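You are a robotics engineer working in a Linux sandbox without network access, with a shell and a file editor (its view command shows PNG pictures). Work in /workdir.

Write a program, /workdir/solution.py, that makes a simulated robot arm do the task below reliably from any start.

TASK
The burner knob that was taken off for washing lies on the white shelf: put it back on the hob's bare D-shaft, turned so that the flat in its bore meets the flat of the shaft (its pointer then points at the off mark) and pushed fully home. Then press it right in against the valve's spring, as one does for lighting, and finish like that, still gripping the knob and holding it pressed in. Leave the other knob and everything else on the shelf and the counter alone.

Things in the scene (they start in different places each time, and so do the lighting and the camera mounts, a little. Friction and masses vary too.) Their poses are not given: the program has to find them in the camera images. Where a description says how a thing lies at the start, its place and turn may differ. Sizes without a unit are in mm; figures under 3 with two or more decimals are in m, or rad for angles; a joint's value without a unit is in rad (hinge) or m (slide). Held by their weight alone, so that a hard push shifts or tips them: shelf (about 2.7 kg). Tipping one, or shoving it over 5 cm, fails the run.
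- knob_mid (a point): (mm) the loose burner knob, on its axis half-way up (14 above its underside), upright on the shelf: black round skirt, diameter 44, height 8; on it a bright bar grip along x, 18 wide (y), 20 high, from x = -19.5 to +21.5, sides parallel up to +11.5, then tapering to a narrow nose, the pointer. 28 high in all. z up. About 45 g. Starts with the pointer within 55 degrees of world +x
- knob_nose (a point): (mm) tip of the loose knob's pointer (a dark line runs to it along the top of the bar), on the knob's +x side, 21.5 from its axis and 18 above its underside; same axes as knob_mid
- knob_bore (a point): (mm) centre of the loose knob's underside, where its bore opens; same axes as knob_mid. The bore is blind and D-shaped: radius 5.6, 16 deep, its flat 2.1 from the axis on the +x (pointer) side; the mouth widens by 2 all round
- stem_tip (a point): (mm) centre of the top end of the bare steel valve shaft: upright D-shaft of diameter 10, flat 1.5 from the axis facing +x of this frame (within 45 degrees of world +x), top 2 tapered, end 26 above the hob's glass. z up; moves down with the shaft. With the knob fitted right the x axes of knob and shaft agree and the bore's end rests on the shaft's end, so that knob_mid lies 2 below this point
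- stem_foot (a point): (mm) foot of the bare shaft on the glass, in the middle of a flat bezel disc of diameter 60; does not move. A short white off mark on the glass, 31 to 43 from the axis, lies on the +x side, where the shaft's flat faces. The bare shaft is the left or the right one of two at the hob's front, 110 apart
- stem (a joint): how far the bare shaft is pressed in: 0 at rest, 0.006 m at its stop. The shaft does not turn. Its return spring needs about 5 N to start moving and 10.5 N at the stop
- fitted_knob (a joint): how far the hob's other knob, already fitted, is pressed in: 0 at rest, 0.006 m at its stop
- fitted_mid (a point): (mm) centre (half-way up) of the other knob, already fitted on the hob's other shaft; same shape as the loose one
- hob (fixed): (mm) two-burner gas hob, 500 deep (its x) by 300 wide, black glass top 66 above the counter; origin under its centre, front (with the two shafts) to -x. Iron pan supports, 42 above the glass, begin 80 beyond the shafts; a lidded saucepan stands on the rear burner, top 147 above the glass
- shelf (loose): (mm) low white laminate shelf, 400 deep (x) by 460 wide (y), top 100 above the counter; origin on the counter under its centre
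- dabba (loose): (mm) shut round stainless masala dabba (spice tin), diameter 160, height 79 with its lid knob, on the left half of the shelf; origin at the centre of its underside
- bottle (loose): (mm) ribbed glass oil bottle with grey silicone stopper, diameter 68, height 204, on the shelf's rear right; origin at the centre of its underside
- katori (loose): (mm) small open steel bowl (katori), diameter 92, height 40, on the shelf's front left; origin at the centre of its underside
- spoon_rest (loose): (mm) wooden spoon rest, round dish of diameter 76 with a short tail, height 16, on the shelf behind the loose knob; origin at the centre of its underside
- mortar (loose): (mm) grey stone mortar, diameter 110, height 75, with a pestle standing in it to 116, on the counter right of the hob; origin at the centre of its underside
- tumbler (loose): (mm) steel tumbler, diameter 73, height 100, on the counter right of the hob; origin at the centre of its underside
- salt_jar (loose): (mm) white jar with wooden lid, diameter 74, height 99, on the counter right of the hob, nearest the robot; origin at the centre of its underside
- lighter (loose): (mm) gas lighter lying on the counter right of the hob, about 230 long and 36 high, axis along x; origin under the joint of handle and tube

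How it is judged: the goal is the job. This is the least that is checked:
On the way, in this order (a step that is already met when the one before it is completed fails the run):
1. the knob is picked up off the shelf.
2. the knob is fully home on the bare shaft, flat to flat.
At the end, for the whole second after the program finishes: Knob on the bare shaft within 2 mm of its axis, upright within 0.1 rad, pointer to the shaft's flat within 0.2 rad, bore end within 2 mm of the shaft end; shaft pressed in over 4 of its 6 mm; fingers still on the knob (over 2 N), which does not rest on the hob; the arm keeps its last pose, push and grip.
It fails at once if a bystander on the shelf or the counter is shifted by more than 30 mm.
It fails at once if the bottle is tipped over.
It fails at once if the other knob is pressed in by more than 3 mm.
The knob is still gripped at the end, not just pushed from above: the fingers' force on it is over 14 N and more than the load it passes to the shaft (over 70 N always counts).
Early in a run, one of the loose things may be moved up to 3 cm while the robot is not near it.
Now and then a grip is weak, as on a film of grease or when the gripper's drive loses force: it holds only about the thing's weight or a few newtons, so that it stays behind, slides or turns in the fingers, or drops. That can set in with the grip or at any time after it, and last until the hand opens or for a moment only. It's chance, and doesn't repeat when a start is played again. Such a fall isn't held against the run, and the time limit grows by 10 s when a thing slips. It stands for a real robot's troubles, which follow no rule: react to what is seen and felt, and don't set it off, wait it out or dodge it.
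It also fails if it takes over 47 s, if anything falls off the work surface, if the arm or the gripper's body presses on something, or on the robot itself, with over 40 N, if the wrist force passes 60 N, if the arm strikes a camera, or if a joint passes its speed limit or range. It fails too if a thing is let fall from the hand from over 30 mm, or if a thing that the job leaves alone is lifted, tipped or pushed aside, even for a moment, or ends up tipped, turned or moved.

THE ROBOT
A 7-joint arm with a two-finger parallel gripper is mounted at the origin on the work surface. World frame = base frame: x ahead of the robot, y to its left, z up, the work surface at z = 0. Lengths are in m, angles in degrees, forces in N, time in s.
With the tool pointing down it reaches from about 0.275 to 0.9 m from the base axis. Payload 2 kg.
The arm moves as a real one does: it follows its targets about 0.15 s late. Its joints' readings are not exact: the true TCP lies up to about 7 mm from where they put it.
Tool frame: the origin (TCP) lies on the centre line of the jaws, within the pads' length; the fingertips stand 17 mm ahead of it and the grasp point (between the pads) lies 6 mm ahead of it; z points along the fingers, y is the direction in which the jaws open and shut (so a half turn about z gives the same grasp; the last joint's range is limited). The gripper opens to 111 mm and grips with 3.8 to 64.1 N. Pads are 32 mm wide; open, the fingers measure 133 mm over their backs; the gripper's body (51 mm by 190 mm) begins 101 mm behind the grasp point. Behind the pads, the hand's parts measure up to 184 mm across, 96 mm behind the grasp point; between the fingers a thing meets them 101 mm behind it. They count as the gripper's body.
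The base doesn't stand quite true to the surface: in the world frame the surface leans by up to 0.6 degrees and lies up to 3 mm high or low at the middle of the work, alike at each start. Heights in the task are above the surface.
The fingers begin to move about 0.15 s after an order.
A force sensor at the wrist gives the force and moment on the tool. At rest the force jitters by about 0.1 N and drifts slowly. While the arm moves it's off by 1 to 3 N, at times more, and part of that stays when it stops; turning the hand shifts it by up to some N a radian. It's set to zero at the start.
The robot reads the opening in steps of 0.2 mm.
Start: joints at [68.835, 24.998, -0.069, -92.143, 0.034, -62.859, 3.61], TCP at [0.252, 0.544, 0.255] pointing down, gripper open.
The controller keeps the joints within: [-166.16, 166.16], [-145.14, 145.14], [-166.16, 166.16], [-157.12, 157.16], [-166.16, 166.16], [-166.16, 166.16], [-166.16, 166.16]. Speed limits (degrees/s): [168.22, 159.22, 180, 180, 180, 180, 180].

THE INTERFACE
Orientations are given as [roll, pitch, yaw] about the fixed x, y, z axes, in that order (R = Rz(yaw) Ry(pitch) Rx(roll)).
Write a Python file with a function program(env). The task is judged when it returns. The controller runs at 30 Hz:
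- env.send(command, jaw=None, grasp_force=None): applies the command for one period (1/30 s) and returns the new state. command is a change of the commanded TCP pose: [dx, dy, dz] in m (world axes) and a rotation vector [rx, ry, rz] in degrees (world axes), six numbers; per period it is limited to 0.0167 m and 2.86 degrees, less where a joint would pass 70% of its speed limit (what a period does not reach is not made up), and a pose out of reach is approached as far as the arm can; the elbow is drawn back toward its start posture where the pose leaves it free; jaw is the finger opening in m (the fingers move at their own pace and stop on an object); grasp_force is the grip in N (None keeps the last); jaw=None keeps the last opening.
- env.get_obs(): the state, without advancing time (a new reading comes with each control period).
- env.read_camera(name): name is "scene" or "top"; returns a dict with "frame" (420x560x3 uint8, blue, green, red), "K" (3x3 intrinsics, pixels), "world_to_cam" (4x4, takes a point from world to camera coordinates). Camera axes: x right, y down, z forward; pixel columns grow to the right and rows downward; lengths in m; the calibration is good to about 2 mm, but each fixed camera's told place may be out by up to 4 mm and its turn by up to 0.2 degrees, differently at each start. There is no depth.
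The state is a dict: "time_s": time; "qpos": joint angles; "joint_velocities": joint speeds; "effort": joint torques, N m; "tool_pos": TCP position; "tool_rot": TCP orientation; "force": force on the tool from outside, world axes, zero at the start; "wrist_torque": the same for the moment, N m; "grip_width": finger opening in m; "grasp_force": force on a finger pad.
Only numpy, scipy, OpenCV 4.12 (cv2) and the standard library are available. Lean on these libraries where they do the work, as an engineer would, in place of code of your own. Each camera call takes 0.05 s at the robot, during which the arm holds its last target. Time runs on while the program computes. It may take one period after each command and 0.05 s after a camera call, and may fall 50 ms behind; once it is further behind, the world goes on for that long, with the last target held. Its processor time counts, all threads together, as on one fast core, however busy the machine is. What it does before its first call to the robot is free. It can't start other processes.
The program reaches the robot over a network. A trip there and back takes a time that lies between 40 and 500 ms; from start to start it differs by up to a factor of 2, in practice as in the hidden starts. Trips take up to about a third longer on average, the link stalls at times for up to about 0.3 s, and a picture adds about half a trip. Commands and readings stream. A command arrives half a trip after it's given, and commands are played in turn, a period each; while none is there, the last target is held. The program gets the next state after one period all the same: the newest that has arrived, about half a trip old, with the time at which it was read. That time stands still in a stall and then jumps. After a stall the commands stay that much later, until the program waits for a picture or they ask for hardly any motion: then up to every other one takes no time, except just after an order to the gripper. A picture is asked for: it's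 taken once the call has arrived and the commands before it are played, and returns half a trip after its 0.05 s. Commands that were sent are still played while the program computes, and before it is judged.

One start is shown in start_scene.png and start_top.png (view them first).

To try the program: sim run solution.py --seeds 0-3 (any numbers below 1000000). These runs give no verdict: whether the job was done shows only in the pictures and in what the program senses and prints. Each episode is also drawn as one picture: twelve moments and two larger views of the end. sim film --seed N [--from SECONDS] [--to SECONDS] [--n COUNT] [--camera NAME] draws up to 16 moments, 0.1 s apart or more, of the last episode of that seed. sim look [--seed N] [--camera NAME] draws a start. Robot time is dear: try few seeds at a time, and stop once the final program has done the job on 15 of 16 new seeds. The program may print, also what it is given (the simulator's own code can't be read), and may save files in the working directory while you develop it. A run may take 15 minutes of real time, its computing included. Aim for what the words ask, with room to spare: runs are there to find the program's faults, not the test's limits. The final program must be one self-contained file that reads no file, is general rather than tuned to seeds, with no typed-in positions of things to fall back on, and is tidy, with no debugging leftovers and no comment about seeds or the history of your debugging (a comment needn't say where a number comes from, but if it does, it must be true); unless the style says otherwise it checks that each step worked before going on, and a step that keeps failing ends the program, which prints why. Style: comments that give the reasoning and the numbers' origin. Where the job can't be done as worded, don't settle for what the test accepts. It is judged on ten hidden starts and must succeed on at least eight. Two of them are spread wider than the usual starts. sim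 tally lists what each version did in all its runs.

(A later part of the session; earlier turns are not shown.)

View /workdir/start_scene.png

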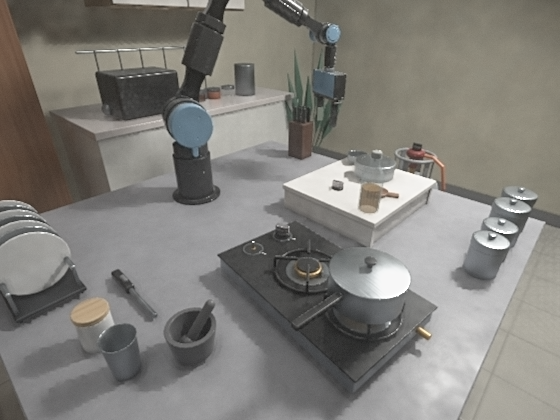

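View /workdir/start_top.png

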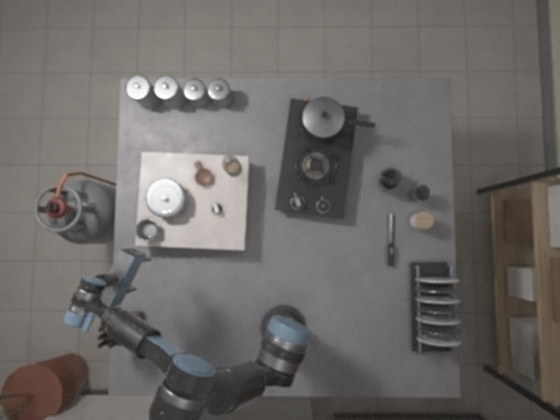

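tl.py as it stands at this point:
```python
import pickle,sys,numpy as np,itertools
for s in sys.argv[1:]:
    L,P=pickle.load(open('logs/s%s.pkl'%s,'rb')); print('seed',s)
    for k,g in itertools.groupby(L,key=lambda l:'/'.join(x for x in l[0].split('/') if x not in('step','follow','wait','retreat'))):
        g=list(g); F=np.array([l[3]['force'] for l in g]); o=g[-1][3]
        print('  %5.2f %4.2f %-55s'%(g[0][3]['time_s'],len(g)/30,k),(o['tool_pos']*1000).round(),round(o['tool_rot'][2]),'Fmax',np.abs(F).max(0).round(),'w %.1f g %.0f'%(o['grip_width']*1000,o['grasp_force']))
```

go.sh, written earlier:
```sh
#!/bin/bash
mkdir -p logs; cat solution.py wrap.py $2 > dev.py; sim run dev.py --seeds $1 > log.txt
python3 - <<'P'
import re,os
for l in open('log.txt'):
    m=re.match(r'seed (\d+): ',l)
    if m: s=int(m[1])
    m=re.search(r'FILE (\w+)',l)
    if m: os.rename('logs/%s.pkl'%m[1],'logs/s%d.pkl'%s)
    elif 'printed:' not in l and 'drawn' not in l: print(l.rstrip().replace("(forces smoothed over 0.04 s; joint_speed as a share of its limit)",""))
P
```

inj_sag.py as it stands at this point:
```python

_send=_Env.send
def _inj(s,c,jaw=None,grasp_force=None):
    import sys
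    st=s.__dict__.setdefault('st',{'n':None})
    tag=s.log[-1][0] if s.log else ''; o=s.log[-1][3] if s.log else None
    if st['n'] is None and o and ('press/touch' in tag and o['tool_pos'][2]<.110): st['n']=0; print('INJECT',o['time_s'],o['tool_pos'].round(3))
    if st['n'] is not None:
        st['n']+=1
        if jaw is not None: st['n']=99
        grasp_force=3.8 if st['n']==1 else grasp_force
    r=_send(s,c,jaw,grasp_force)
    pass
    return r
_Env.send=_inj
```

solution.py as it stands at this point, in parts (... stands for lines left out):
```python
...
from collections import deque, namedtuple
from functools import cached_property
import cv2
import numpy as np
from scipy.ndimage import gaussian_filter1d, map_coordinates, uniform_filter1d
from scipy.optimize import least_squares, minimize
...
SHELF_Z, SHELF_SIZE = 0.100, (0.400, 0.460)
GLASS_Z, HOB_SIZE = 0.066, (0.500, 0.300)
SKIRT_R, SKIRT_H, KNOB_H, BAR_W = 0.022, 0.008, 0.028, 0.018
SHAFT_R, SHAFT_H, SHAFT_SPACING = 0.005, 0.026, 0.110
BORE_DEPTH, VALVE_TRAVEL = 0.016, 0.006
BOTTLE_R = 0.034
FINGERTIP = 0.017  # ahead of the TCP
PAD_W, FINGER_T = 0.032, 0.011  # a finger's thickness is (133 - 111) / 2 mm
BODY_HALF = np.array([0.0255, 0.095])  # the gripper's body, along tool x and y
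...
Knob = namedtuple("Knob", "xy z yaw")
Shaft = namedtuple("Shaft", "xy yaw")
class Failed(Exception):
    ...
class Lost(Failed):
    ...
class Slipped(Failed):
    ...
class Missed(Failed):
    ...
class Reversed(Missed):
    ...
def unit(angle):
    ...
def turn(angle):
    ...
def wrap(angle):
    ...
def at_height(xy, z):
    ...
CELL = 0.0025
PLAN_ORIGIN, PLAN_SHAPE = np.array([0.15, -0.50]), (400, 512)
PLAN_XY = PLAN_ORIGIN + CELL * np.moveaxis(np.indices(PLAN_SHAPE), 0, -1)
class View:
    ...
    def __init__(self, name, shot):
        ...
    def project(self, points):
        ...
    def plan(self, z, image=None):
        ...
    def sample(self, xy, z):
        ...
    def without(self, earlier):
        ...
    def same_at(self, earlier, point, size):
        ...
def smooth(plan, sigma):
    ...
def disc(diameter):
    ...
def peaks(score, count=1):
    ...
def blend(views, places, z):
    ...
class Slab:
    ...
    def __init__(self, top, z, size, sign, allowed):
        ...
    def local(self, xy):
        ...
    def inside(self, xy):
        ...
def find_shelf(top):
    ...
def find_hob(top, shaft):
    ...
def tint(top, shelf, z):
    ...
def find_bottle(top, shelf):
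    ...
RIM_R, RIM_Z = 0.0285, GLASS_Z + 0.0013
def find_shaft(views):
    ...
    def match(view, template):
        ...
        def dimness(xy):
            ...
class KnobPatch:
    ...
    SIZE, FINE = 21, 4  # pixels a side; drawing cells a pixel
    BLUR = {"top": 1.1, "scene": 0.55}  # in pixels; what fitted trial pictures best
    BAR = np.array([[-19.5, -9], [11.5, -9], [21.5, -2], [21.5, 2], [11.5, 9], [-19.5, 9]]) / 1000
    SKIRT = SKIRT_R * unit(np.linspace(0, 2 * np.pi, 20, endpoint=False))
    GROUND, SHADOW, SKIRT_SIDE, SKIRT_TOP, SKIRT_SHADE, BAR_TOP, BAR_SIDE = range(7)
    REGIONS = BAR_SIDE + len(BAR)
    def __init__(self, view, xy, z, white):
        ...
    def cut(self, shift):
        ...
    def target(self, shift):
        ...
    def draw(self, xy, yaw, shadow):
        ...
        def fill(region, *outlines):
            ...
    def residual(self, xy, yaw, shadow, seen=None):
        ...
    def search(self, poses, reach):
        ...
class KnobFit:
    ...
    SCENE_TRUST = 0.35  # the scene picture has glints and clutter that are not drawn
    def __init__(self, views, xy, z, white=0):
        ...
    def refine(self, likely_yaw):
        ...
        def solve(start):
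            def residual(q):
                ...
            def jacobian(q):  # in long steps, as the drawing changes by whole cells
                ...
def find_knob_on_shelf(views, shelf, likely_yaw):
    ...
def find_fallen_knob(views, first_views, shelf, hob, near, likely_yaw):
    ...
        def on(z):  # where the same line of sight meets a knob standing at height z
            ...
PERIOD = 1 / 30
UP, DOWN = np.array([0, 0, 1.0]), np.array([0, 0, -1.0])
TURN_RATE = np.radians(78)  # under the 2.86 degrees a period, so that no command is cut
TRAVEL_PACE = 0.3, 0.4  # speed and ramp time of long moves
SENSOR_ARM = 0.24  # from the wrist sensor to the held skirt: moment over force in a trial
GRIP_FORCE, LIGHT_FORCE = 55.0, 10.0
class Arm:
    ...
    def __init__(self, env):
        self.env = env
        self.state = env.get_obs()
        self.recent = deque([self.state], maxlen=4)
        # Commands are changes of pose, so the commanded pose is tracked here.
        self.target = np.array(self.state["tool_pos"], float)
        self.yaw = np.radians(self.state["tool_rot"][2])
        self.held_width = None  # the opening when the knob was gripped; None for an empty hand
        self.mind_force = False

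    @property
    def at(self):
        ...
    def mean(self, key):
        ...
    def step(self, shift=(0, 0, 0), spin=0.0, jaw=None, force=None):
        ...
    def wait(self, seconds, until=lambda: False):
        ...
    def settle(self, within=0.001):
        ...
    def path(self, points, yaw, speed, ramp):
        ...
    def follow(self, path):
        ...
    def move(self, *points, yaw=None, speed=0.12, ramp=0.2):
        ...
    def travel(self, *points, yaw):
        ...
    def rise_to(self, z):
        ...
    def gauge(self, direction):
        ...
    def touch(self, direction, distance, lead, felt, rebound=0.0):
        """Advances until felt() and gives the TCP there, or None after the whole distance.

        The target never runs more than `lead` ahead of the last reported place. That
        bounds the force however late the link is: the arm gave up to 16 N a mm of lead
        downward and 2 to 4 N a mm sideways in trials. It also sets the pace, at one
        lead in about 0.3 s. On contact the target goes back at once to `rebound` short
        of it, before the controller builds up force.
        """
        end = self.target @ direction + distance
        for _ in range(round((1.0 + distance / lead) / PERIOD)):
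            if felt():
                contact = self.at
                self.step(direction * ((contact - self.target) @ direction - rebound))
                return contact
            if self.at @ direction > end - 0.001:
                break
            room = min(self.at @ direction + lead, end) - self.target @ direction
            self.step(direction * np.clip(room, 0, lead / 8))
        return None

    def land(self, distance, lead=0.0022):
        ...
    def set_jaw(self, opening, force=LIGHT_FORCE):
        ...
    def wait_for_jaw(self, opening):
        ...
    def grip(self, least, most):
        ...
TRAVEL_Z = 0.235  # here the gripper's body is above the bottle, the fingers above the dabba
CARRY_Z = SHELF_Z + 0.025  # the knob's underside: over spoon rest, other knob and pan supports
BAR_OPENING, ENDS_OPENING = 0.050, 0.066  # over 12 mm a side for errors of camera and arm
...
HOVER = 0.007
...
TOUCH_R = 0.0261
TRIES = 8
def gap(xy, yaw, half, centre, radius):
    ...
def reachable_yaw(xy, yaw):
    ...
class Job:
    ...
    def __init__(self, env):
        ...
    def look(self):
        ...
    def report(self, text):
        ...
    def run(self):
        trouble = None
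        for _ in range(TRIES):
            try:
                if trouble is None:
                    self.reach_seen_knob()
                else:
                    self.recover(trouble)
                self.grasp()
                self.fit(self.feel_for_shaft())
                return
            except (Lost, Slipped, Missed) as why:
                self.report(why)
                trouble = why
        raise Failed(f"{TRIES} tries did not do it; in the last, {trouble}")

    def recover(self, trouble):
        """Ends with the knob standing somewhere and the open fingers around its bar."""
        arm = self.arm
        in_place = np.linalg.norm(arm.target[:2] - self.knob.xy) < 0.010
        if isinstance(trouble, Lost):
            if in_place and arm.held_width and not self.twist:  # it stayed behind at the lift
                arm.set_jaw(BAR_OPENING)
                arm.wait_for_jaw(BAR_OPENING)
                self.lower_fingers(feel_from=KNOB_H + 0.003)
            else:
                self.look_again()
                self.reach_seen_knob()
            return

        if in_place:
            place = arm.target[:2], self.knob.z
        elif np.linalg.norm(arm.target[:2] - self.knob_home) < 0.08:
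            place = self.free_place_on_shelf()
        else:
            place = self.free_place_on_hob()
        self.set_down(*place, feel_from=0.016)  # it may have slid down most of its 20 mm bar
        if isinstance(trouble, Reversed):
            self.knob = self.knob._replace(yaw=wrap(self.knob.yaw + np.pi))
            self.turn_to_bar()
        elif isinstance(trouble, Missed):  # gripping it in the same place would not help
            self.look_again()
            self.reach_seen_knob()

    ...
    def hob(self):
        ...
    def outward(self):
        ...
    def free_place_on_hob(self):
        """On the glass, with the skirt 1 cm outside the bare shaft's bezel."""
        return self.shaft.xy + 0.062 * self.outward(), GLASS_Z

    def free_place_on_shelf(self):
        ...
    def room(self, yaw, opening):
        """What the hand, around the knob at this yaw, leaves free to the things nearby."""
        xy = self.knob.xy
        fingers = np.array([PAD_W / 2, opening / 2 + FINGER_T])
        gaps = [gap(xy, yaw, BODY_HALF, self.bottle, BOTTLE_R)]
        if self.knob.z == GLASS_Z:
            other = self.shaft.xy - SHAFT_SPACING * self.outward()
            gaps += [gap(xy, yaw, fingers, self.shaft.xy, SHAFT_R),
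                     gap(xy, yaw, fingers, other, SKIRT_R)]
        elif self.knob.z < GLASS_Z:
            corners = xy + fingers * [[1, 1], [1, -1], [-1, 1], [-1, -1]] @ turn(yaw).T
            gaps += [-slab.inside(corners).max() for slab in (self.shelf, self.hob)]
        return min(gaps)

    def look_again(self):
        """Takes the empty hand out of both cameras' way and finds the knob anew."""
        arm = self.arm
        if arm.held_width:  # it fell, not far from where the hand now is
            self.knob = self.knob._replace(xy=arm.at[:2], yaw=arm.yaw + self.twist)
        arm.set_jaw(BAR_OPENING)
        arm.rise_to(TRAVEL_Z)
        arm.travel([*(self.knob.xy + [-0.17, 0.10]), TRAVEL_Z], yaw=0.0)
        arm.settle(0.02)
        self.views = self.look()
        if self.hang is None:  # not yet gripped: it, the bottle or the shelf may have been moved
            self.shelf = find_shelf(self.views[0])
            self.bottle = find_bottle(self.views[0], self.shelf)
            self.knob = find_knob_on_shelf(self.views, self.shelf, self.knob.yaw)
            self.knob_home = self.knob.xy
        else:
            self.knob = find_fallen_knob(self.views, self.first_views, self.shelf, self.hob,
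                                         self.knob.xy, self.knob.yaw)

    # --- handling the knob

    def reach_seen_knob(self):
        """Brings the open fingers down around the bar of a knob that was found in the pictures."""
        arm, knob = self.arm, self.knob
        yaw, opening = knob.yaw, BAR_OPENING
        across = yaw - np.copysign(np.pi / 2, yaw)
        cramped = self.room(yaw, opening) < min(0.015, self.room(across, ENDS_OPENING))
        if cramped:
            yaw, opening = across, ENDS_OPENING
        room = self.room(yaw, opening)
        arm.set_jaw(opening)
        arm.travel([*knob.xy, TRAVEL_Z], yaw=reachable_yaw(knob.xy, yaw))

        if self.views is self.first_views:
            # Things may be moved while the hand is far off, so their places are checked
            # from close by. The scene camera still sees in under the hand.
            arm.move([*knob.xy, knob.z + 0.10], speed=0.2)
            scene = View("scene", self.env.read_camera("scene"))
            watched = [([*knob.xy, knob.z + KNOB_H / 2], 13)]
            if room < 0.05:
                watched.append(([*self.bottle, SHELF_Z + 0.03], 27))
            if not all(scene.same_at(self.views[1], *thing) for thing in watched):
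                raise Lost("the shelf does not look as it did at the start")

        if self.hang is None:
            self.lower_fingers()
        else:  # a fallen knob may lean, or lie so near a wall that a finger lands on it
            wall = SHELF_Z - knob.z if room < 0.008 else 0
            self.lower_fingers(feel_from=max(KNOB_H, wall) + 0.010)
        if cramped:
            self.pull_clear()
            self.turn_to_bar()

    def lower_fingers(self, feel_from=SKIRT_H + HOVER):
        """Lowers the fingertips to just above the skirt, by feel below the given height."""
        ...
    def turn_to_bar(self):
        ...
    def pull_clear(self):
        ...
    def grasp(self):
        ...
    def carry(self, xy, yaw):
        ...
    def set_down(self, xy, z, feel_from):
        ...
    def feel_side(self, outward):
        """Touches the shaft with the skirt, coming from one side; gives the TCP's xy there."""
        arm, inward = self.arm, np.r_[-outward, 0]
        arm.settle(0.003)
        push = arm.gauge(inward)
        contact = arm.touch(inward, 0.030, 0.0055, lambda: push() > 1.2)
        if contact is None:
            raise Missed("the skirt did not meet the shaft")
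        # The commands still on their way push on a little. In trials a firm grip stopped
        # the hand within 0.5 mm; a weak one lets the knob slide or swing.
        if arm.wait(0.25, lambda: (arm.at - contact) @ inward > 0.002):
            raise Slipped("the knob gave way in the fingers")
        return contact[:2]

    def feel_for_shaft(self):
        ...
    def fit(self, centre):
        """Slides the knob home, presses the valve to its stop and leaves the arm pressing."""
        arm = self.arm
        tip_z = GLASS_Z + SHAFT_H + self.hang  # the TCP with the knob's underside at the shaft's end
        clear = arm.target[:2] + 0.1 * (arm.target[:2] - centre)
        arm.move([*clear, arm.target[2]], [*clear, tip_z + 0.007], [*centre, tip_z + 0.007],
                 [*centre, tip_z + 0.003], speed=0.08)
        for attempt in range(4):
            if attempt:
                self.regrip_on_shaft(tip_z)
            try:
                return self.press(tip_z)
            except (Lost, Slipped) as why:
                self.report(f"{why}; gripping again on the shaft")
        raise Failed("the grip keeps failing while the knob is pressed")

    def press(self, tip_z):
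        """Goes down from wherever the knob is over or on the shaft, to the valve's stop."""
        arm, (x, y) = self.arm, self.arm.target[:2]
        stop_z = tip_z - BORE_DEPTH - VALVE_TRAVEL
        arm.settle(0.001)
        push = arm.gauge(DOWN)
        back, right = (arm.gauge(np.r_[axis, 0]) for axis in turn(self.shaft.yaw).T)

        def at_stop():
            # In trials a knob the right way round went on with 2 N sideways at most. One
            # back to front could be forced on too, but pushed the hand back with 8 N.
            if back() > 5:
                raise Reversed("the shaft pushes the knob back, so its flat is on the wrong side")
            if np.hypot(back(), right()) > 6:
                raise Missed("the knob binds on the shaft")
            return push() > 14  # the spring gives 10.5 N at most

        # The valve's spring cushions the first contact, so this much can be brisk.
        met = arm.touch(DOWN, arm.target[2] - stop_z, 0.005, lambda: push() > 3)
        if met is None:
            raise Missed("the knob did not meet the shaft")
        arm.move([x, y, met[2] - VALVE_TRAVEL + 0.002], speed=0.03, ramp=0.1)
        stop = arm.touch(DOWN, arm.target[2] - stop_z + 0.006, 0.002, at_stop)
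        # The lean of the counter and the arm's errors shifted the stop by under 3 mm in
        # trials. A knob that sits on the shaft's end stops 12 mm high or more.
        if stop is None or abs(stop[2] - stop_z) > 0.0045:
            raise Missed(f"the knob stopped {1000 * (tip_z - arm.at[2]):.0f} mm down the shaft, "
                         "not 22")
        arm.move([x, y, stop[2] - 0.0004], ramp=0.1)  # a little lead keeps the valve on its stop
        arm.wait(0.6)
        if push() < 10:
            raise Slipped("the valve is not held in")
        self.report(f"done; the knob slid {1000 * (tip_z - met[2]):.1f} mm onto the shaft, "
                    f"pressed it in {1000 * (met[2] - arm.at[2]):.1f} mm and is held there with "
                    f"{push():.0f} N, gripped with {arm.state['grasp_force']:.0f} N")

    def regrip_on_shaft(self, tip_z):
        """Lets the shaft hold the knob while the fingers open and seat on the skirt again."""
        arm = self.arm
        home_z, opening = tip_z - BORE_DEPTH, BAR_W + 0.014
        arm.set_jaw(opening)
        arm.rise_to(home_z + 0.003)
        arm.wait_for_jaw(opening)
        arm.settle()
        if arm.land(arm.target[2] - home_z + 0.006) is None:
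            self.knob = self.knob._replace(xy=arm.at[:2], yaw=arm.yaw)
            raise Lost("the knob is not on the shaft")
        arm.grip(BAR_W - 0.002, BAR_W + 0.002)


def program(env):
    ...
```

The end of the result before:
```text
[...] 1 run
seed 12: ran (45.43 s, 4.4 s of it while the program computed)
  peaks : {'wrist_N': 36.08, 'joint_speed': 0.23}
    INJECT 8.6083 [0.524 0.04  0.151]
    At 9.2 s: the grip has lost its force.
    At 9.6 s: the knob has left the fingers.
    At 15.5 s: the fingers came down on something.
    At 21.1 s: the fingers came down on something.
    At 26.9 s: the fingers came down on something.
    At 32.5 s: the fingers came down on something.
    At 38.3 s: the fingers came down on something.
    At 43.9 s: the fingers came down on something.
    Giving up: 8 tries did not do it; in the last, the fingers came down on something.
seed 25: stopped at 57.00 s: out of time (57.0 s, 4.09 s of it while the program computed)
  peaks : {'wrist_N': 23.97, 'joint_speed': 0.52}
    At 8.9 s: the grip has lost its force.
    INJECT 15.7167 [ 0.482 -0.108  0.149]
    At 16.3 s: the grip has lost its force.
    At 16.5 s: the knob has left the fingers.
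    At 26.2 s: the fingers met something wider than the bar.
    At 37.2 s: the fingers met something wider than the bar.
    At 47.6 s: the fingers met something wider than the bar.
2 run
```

```bash
cd /workdir; ls -la logs/s15.pkl logs/s25.pkl; python3 tl.py 15 | cut -c1-130 | tail -n +24 | head -60; python3 - <<'E'
import pickle,numpy as np,cv2
np.set_printoptions(linewidth=200,suppress=True,precision=1,floatmode='fixed')
L,P=pickle.load(open('logs/s8.pkl','rb'))
for l in [l for l in L if 'press' in l[0] and l[3]['time_s']>41][::4]:
    o=l[3];print('%.2f'%o['time_s'],l[0][-20:],o['tool_pos']*1000,o['force'],o['wrist_torque']*1000,'%.1f %.1f'%(o['grip_width']*1000,o['grasp_force']))
im=[]
for s in (12,25):
    L,P=pickle.load(open('logs/s%d.pkl'%s,'rb'))
    if len(P)<5: continue
    im.append(np.hstack([cv2.resize(P[3][2]['frame'][140:230,240:360],None,fx=7,fy=7,interpolation=2),cv2.resize(P[4][2]['frame'][190:280,210:330],None,fx=7,fy=7,interpolation=2)]))
cv2.imwrite('c.png',np.vstack(im))
E
```

View /workdir/c.png

```text
-rw-r--r-- 1 agent agent 4403698 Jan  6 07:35 logs/s15.pkl
-rw-r--r-- 1 agent agent 8754350 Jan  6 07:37 logs/s25.pkl
  11.73 1.77 feel_for_shaft/carry                                    [531. -52. 151.] -22 Fmax [2. 4. 2.] w 17.9 g 55
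  13.47 0.50 feel_for_shaft/move                                     [539. -98. 142.] -19 Fmax [1. 5. 1.] w 17.9 g 55
  13.99 0.37 feel_for_shaft/feel_side/settle                         [537. -97. 108.] -19 Fmax [1. 3. 2.] w 17.9 g 55
  14.37 1.13 feel_for_shaft/feel_side/touch                          [ 533. -112.  109.] -20 Fmax [3. 4. 1.] w 17.9 g 55
  15.49 0.27 feel_for_shaft/feel_side                                [ 533. -112.  109.] -20 Fmax [ 4. 10.  2.] w 17.9 g 55
  15.77 0.80 feel_for_shaft/move                                     [ 495. -100.  110.] -19 Fmax [2. 4. 1.] w 17.9 g 55
  16.54 0.30 feel_for_shaft/feel_side/settle                         [ 485. -124.  109.] -20 Fmax [1. 3. 1.] w 17.9 g 55
  16.85 1.23 feel_for_shaft/feel_side/touch                          [ 501. -128.  109.] -20 Fmax [2. 3. 1.] w 17.9 g 55
  18.10 0.27 feel_for_shaft/feel_side                                [ 501. -129.  108.] -20 Fmax [6. 3. 2.] w 17.9 g 55
  18.35 0.83 fit/move                                                [ 518. -134.  125.] -20 Fmax [2. 3. 1.] w 17.9 g 55
  19.19 0.47 fit/press/settle                                        [ 525. -137.  119.] -20 Fmax [1. 3. 0.] w 17.9 g 55
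  19.67 1.03 fit/press/touch                                         [ 526. -137.  108.] -19 Fmax [2. 3. 1.] w 18.1 g 4
  20.71 0.03 fit/regrip_on_shaft/set_jaw                             [ 526. -137.  107.] -19 Fmax [1. 3. 0.] w 18.1 g 4
  20.73 0.37 fit/regrip_on_shaft/rise_to/move                        [ 526. -137.  103.] -19 Fmax [1. 3. 1.] w 30.9 g 0
  21.11 0.03 fit/regrip_on_shaft/wait_for_jaw                        [ 526. -137.  103.] -19 Fmax [1. 3. 0.] w 31.6 g 0
  21.13 0.03 fit/regrip_on_shaft/settle                              [ 526. -137.  103.] -19 Fmax [1. 3. 0.] w 31.8 g 0
  21.17 0.93 fit/regrip_on_shaft/land/touch                          [ 526. -137.   99.] -19 Fmax [1. 3. 5.] w 32.0 g 2
  22.10 0.03 fit/regrip_on_shaft/grip/set_jaw                        [ 526. -137.   99.] -19 Fmax [0. 3. 5.] w 32.0 g 2
  22.13 0.43 fit/regrip_on_shaft/grip                                [ 526. -137.   99.] -20 Fmax [1. 3. 6.] w 17.9 g 56
  22.57 1.20 fit/press/settle                                        [ 526. -137.   99.] -20 Fmax [2. 3. 6.] w 17.9 g 56
  23.57 0.63 fit/press/touch                                         [ 526. -137.   96.] -19 Fmax [1. 3. 8.] w 17.9 g 57
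  24.53 0.63 recover/set_down/carry/rise_to/move                     [ 525. -137.  132.] -20 Fmax [4. 5. 9.] w 17.9 g 55
  25.17 0.63 recover/set_down/carry                                  [ 518. -178.  150.] -20 Fmax [2. 3. 1.] w 17.9 g 55
  25.79 0.57 recover/set_down/move                                   [ 515. -199.  131.] -19 Fmax [2. 4. 1.] w 17.9 g 55
  26.36 0.37 recover/set_down/settle                                 [ 514. -199.  106.] -19 Fmax [2. 3. 1.] w 17.9 g 55
  26.73 2.83 recover/set_down/land/touch                             [ 514. -199.   90.] -20 Fmax [ 2.  3. 15.] w 17.9 g 58
  29.57 0.03 recover/set_down/set_jaw                                [ 514. -199.   90.] -19 Fmax [ 0.  1. 16.] w 17.9 g 58
  29.59 0.40 recover/set_down/wait_for_jaw                           [ 514. -200.   90.] -19 Fmax [ 1.  5. 19.] w 32.9 g 5
  29.99 0.03 recover/look_again/set_jaw                              [ 514. -200.   90.] -19 Fmax [ 0.  5. 10.] w 33.4 g 5
  30.02 1.07 recover/look_again/rise_to/move                         [ 515. -199.  214.] -19 Fmax [ 2.  5. 10.] w 50.1 g 0
  31.09 1.07 recover/look_again/travel                               [ 371. -114.  236.] -3 Fmax [4. 4. 1.] w 50.1 g 0
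  32.15 0.17 recover/look_again/settle                               [ 349. -101.  236.] -1 Fmax [1. 3. 1.] w 50.1 g 0
  33.08 0.03 recover/reach_seen_knob/set_jaw                         [344. -99. 235.] 0 Fmax [1. 2. 0.] w 50.1 g 0
  33.12 1.27 recover/reach_seen_knob/travel                          [ 481. -172.  235.] 53 Fmax [2. 2. 1.] w 65.9 g 0
  34.26 0.87 recover/reach_seen_knob/lower_fingers/move              [ 517. -191.  187.] 66 Fmax [1. 1. 2.] w 65.9 g 0
  35.27 0.43 recover/reach_seen_knob/lower_fingers/settle            [ 516. -191.  121.] 66 Fmax [1. 1. 1.] w 65.9 g 0
  35.71 4.33 recover/reach_seen_knob/lower_fingers/land/touch        [ 517. -191.   99.] 66 Fmax [1. 1. 1.] w 65.9 g 0
  40.04 0.03 recover/reach_seen_knob/pull_clear/grip/set_jaw         [ 517. -191.   99.] 66 Fmax [0. 0. 0.] w 65.9 g 0
  40.08 0.60 recover/reach_seen_knob/pull_clear/grip                 [ 516. -191.   98.] 66 Fmax [0. 0. 2.] w 40.4 g 55
  40.67 0.63 recover/reach_seen_knob/pull_clear/set_down/carry/rise_to/move [ 517. -191.  124.] 66 Fmax [1. 1. 2.] w 40.4 g 55
  41.30 0.43 recover/reach_seen_knob/pull_clear/set_down/carry       [ 517. -192.  157.] 66 Fmax [1. 1. 1.] w 40.4 g 55
  41.73 0.63 recover/reach_seen_knob/pull_clear/set_down/move        [ 514. -200.  134.] 66 Fmax [1. 1. 1.] w 40.4 g 55
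  42.38 0.37 recover/reach_seen_knob/pull_clear/set_down/settle      [ 514. -199.  106.] 66 Fmax [1. 1. 1.] w 40.4 g 55
  42.73 1.50 recover/reach_seen_knob/pull_clear/set_down/land/touch  [ 514. -199.   98.] 66 Fmax [ 1.  2. 12.] w 40.4 g 55
  44.24 0.03 recover/reach_seen_knob/pull_clear/set_down/set_jaw     [ 514. -199.   98.] 66 Fmax [ 1.  3. 15.] w 40.4 g 55
  44.27 0.37 recover/reach_seen_knob/pull_clear/set_down/wait_for_jaw [ 514. -199.   98.] 66 Fmax [ 2.  2. 15.] w 55.0 g 0
  44.62 0.50 recover/reach_seen_knob/turn_to_bar/rise_to/move        [ 514. -199.  112.] 66 Fmax [0. 0. 1.] w 56.4 g 0
  45.12 0.03 recover/reach_seen_knob/turn_to_bar/set_jaw             [ 514. -199.  113.] 66 Fmax [0. 0. 0.] w 56.4 g 0
  45.17 1.37 recover/reach_seen_knob/turn_to_bar/move                [ 514. -199.  127.] -11 Fmax [2. 2. 1.] w 50.1 g 0
  46.54 0.43 recover/reach_seen_knob/turn_to_bar/lower_fingers/move  [ 516. -199.  117.] -23 Fmax [2. 3. 2.] w 50.1 g 0
41.06 fit/press/touch [ 503.6 -159.3  110.7] [-2.5  6.3 -0.2] [ 21.1  -0.6 -54.5] 17.9 55.0
41.19 fit/press/touch [ 503.3 -159.3  108.8] [-2.4  6.4 -0.3] [ 24.0  11.0 -56.1] 17.9 55.0
41.33 fit/press/touch [ 503.5 -159.3  107.9] [-2.3  5.9 -0.4] [  7.3   7.9 -66.3] 17.9 55.0
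41.46 fit/press/touch [ 503.6 -159.3  106.3] [-2.3  6.3 -0.5] [ 15.3  -5.5 -57.4] 17.9 55.0
41.58 fit/press/touch [ 503.4 -159.3  104.2] [-2.0  6.0 -0.8] [  8.0  -5.5 -47.7] 17.9 55.0
41.72 fit/press/touch [ 503.3 -159.3  102.8] [-2.4  6.1 -0.6] [ 10.8  -2.9 -47.9] 17.9 55.0
41.85 fit/press/touch [ 503.5 -159.3  101.6] [-1.9  5.9 -0.3] [ -2.3   0.7 -68.9] 17.9 55.0
41.85 fit/press/touch [ 503.5 -159.3  101.6] [-1.9  5.9 -0.3] [ -2.3   0.7 -68.9] 17.9 55.0
42.12 it/press/move/follow [ 503.5 -159.3   98.2] [-3.2  6.8  5.9] [208.6 192.2 -55.9] 17.9 55.0
42.25 it/press/move/follow [ 503.5 -159.3   97.4] [-3.0  7.0  6.8] [222.5 231.9 -50.3] 17.9 55.0
42.39 it/press/move/follow [ 503.5 -159.3   97.1] [-3.0  7.1  7.1] [224.4 131.0 -53.3] 17.9 55.0
42.52 fit/press/touch [ 503.5 -159.3   97.1] [-1.9  6.2  7.0] [142.7 -84.1 -50.2] 17.9 55.0
42.66 fit/press/touch [ 503.5 -159.3   96.8] [-3.5  6.9  7.1] [226.6 250.7 -53.5] 17.9 55.0
42.77 fit/press/touch [ 503.6 -159.4   95.8] [-3.5  7.1  8.4] [256.7 277.0 -57.5] 17.9 55.0
42.77 fit/press/touch [ 503.6 -159.4   95.8] [-3.5  7.1  8.4] [256.7 277.0 -57.5] 17.9 55.0
43.06 fit/press/touch [ 503.6 -159.4   95.0] [-3.4  7.2  8.8] [251.1 284.4 -65.7] 17.9 55.0
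43.18 fit/press/touch [ 503.6 -159.4   94.6] [-3.4  7.2  9.3] [280.9 323.1 -59.3] 17.9 55.0
43.32 fit/press/touch [ 503.7 -159.5   94.0] [-3.6  7.2 12.0] [313.1 377.9 -63.6] 17.9 55.0
43.46 it/press/move/follow [ 503.7 -159.5   93.8] [-4.7  8.3 20.8] [563.6 521.6 -54.2] 17.9 55.0
43.59 fit/press/wait [ 503.7 -159.5   93.8] [-4.5  8.3 19.7] [540.1 495.2 -64.3] 17.9 55.0
43.72 fit/press/wait [ 503.7 -159.5   93.9] [-4.0  8.3 17.8] [460.3 387.6 -55.8] 17.9 55.0
43.86 fit/press/wait [ 503.7 -159.5   93.9] [-3.4  7.9 16.1] [390.5 286.8 -56.3] 17.9 55.0
43.98 fit/press/wait [ 503.7 -159.5   93.9] [-3.3  7.5 14.5] [332.9 230.0 -54.2] 17.9 55.0
44.12 fit/press/wait [ 503.6 -159.5   94.0] [-3.0  7.2 12.8] [281.5 134.1 -60.8] 17.9 55.0
```

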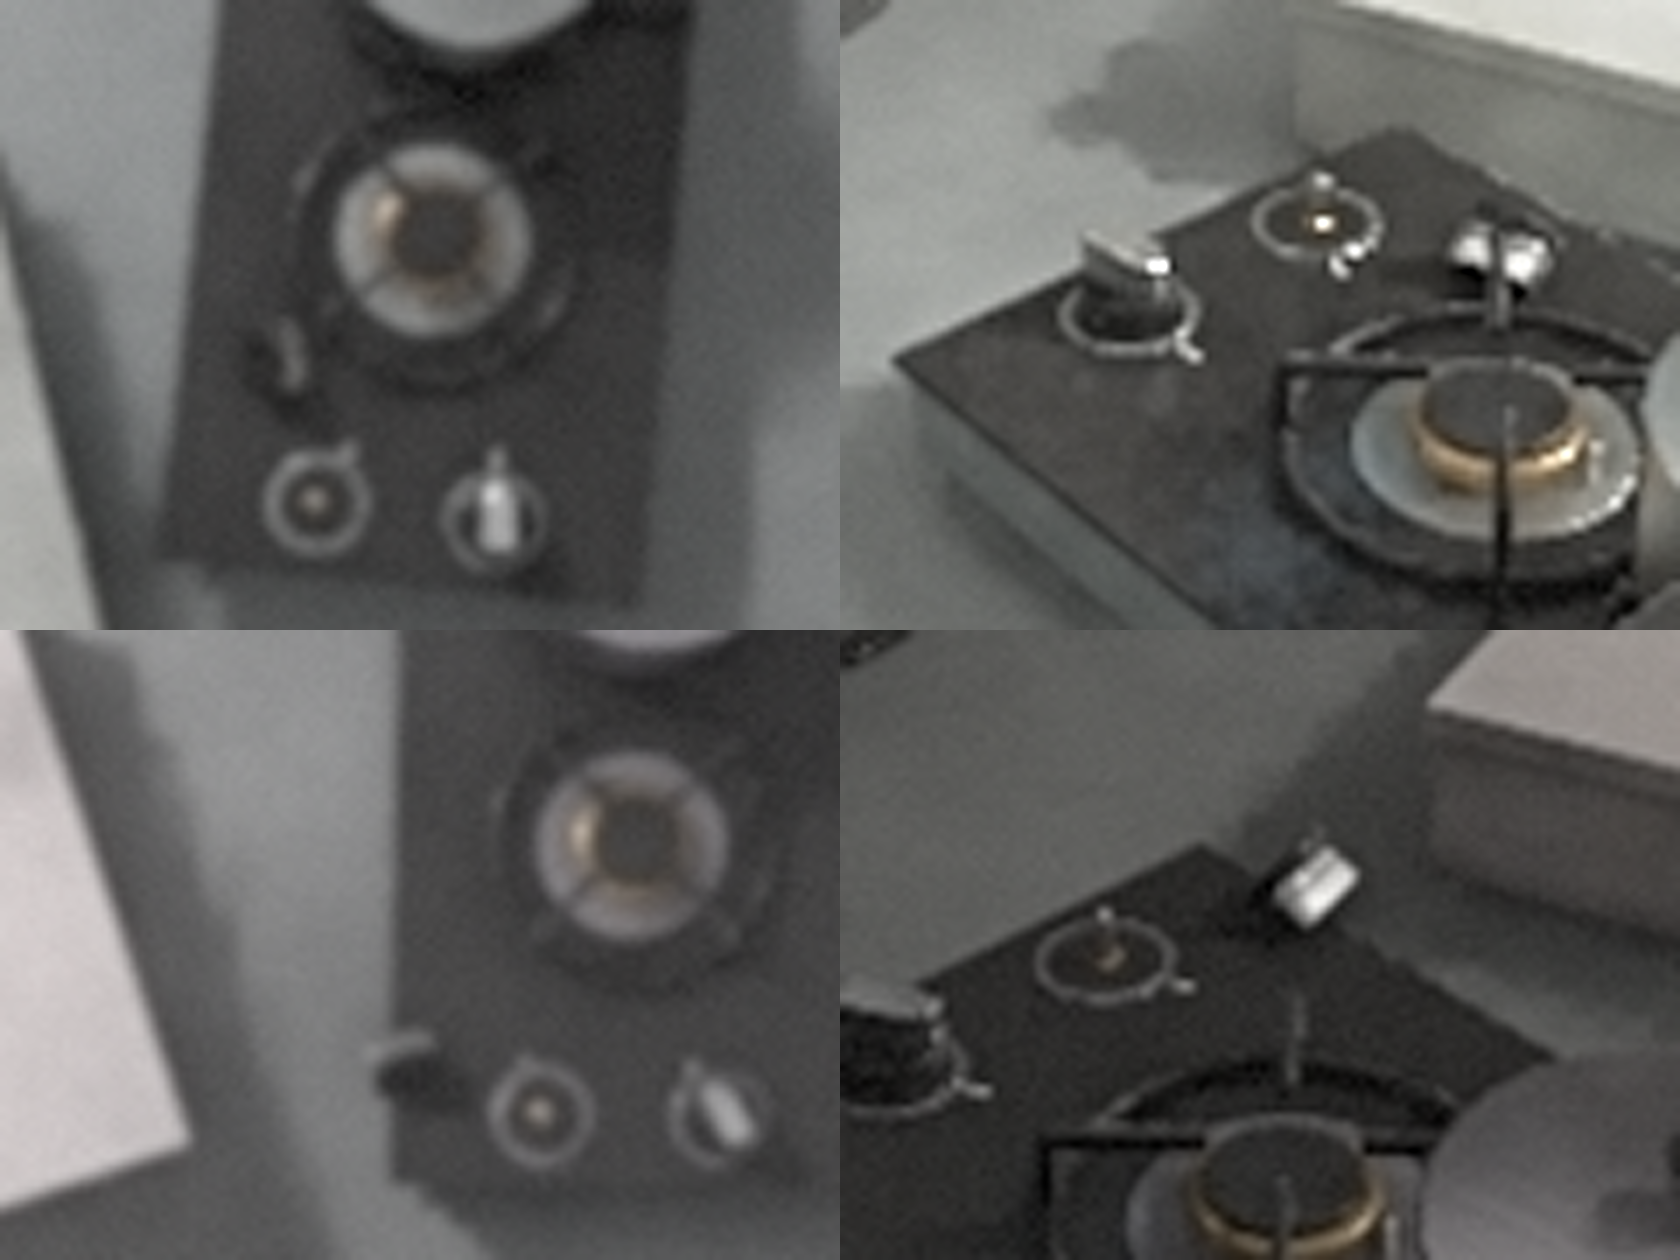

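```bash
cd /workdir; python3 - <<'E'
import pickle,numpy as np
np.set_printoptions(linewidth=200,suppress=True,precision=2,floatmode='fixed')
for s in (8,16,17,19,20,21,22,23,24,26,27):
    L,P=pickle.load(open('logs/s%d.pkl'%s,'rb'))
    T=L[0][3]['tool_pos']+np.cumsum([l[1][:3] for l in L],0)
    i=[k for k,l in enumerate(L) if 'press/settle' in l[0]][-1]
    print(s,'err before',(L[i][3]['tool_pos']-T[i])*1000,'end',(L[-1][3]['tool_pos']-T[-1])*1000,'Fz',np.array([l[3]['force'][2] for l in L[-19::6]]).round())
E
```

```text
8 err before [-0.15  0.24 -0.06] end [ 0.29 -0.20  0.48] Fz [21.00 17.00 15.00 12.00]
16 err before [-0.49  0.34 -0.49] end [ 0.21 -0.23  0.29] Fz [21.00 21.00 21.00 20.00]
17 err before [-0.47  0.20 -0.50] end [ 0.28 -0.26  0.35] Fz [17.00 17.00 16.00 16.00]
19 err before [-0.49  0.08 -0.54] end [ 0.20 -0.19  0.29] Fz [22.00 22.00 22.00 22.00]
20 err before [-0.48  0.33 -0.38] end [ 0.41 -0.28  0.29] Fz [20.00 20.00 20.00 20.00]
21 err before [-0.51  0.18 -0.59] end [ 0.25 -0.19  0.31] Fz [19.00 19.00 19.00 19.00]
22 err before [-0.36  0.26 -0.32] end [ 0.13 -0.25  0.31] Fz [20.00 20.00 19.00 19.00]
23 err before [-0.56 -0.20 -0.47] end [ 0.17 -0.09  0.37] Fz [16.00 16.00 16.00 16.00]
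24 err before [-0.41  0.30 -0.55] end [ 0.20 -0.20  0.24] Fz [22.00 21.00 22.00 22.00]
26 err before [-0.44  0.15 -0.59] end [ 0.19 -0.23  0.31] Fz [18.00 17.00 17.00 17.00]
27 err before [-0.53  0.27 -0.64] end [ 0.46 -0.24  0.35] Fz [14.00 15.00 15.00 16.00]
```

```bash
cd /workdir; python3 - <<'E'
s=open('solution.py').read()
def rep(a,b):
    global s
    assert s.count(a)==1,a
    s=s.replace(a,b)
rep('''        self.mind_force = False

    @property''','''        self.mind_force = False
        self.last_free = None  # the last reported TCP before a touch was felt

    @property''')
rep('''        end = self.target @ direction + distance
''','''        end = self.target @ direction + distance
        self.last_free = self.at
''')
rep('''                return contact
            if self.at @''','''                return contact
            self.last_free = self.at
            if self.at @''')
rep('''        met = arm.touch(DOWN, arm.target[2] - stop_z, 0.005, lambda: push() > 3)
        if met is None:
            raise Missed("the knob did not meet the shaft")
        arm.move([x, y, met[2] - VALVE_TRAVEL + 0.002], speed=0.03, ramp=0.1)
''','''        if arm.touch(DOWN, arm.target[2] - stop_z, 0.005, lambda: push() > 3) is None:
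            raise Missed("the knob did not meet the shaft")
        met_z = arm.last_free[2]  # a stall of the link may have reported the contact itself late
        arm.move([x, y, met_z - VALVE_TRAVEL + 0.001], speed=0.03, ramp=0.1)
''')
rep('''        arm.move([x, y, stop[2] - 0.0004], ramp=0.1)  # a little lead keeps the valve on its stop''','''        arm.move([x, y, stop[2] - 0.0007], ramp=0.1)  # a little lead keeps the valve on its stop''')
rep('''{1000 * (tip_z - met[2]):.1f} mm onto the shaft, "
                    f"pressed it in {1000 * (met[2] - arm.at[2]):.1f} mm and''','''{1000 * (tip_z - met_z):.0f} mm onto the shaft, "
                    f"pressed it in {1000 * (met_z - arm.at[2]):.1f} mm and''')
rep('''            raise Lost("the knob is not on the shaft")
        arm.grip(BAR_W - 0.002, BAR_W + 0.002)
''','''            raise Lost("the knob is not on the shaft")
        arm.grip(BAR_W - 0.002, BAR_W + 0.002)
        arm.rise_to(arm.target[2] + 0.004)  # off the spring, so that the gauges can be zeroed
''')
rep('''            if attempt:
                self.regrip_on_shaft(tip_z)
            try:
                return self.press(tip_z)
            except (Lost, Slipped) as why:
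                self.report(f"{why}; gripping again on the shaft")
''','''            try:
                if attempt:
                    self.regrip_on_shaft(tip_z)
                return self.press(tip_z)
            except (Lost, Slipped) as why:
                if not arm.held_width:  # the regrip found no knob
                    raise
                self.report(f"{why}; gripping again on the shaft")
''')
rep('''        """On the glass, with the skirt 1 cm outside the bare shaft's bezel."""
        return self.shaft.xy + 0.062''','''        """On the glass, half-way between the bare shaft's bezel and the hob's edge."""
        return self.shaft.xy + 0.064''')
rep('''            gaps += [gap(xy, yaw, fingers, self.shaft.xy, SHAFT_R),
''','''            gaps += [gap(xy, yaw, fingers, self.shaft.xy, 0),  # brushing the bare shaft is harmless
''')
rep('''                self.look_again()
                self.reach_seen_knob()
            return
''','''                self.look_again()
                self.reach_seen_knob(fallen=self.hang is not None)
            return
''')
rep("def reach_seen_knob(self):","def reach_seen_knob(self, fallen=False):")
rep('''        if self.hang is None:
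            self.lower_fingers()
        else:  # a fallen knob may lean, or lie so near a wall that a finger lands on it
            wall = SHELF_Z - knob.z if room < 0.008 else 0
            self.lower_fingers(feel_from=max(KNOB_H, wall) + 0.010)
''','''        if fallen:  # it may lean, or lie so near a wall that a finger lands on that
            wall = SHELF_Z - knob.z if room < 0.008 else 0
            self.lower_fingers(feel_from=max(KNOB_H, wall) + 0.010)
        else:
            self.lower_fingers()
''')
rep('''        trouble = None
        for _ in range(TRIES):
            try:''','''        trouble, losses = None, 0
        for _ in range(TRIES):
            try:''')
rep('''                self.grasp()
                self.fit(''','''                self.grasp()
                losses = 0
                self.fit(''')
rep('''                trouble = why
        raise''','''                trouble = why
                losses += isinstance(why, Lost)
                if losses > 3:
                    raise Failed("the knob can't be got hold of; it may lie on its side or top")
        raise''')
open('solution.py','w').write(s)
E
./go.sh 15,26 inj_sag.py; sed "s/'press\/touch' in tag and o\['tool_pos'\]\[2\]<.110/'press\/touch' in tag and o['tool_pos'][2]<.0965/" inj_sag.py > inj_sag2.py;  ./go.sh 27 inj_sag2.py; ./go.sh 0 inj_shelf.py; python3 -m pyflakes solution.py 2>/dev/null; awk 'length>100' solution.py
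```

```text
seed 15: ran (31.87 s, 0.44 s of it while the program computed)
  peaks : {'wrist_N': 24.87, 'joint_speed': 0.25}
    At 7.2 s: the grip has lost its force.
    At 12.9 s: the grip has lost its force.
    INJECT 24.8 [ 0.525 -0.137  0.11 ]
    At 24.9 s: the grip has lost its force; gripping again on the shaft.
    At 30.5 s: done; the knob slid 17 mm onto the shaft, pressed it in 6.4 mm and is held there with 19 N, gripped with 59 N.
seed 26: ran (25.45 s, 0.22 s of it while the program computed)
  peaks : {'wrist_N': 17.49, 'joint_speed': 0.25}
    INJECT 16.025 [ 0.519 -0.253  0.11 ]
    At 16.2 s: the grip has lost its force; gripping again on the shaft.
    At 18.2 s: the grip has lost its force; gripping again on the shaft.
    At 24.0 s: done; the knob slid 17 mm onto the shaft, pressed it in 6.2 mm and is held there with 18 N, gripped with 59 N.
2 run
seed 27: ran (25.47 s, 0.33 s of it while the program computed)
  peaks : {'wrist_N': 20.44, 'joint_speed': 0.19}
    INJECT 17.9417 [ 0.54  -0.112  0.096]
    At 18.1 s: the grip has lost its force; gripping again on the shaft.
    At 24.1 s: done; the knob slid 16 mm onto the shaft, pressed it in 6.5 mm and is held there with 20 N, gripped with 58 N.
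1 run
seed 0: ran (25.81 s, 0.42 s of it while the program computed)
  peaks : {'wrist_N': 19.98, 'joint_speed': 0.47}
    INJECT 6.45 [0.489 0.254 0.125]
    At 6.8 s: the grip has lost its force.
    At 24.4 s: done; the knob slid 16 mm onto the shaft, pressed it in 7.0 mm and is held there with 18 N, gripped with 58 N.
1 run
        """Lifts the open fingers off a knob just set down, and brings them back along its pointer."""
        tip_z = GLASS_Z + SHAFT_H + self.hang  # the TCP with the knob's underside at the shaft's end
```

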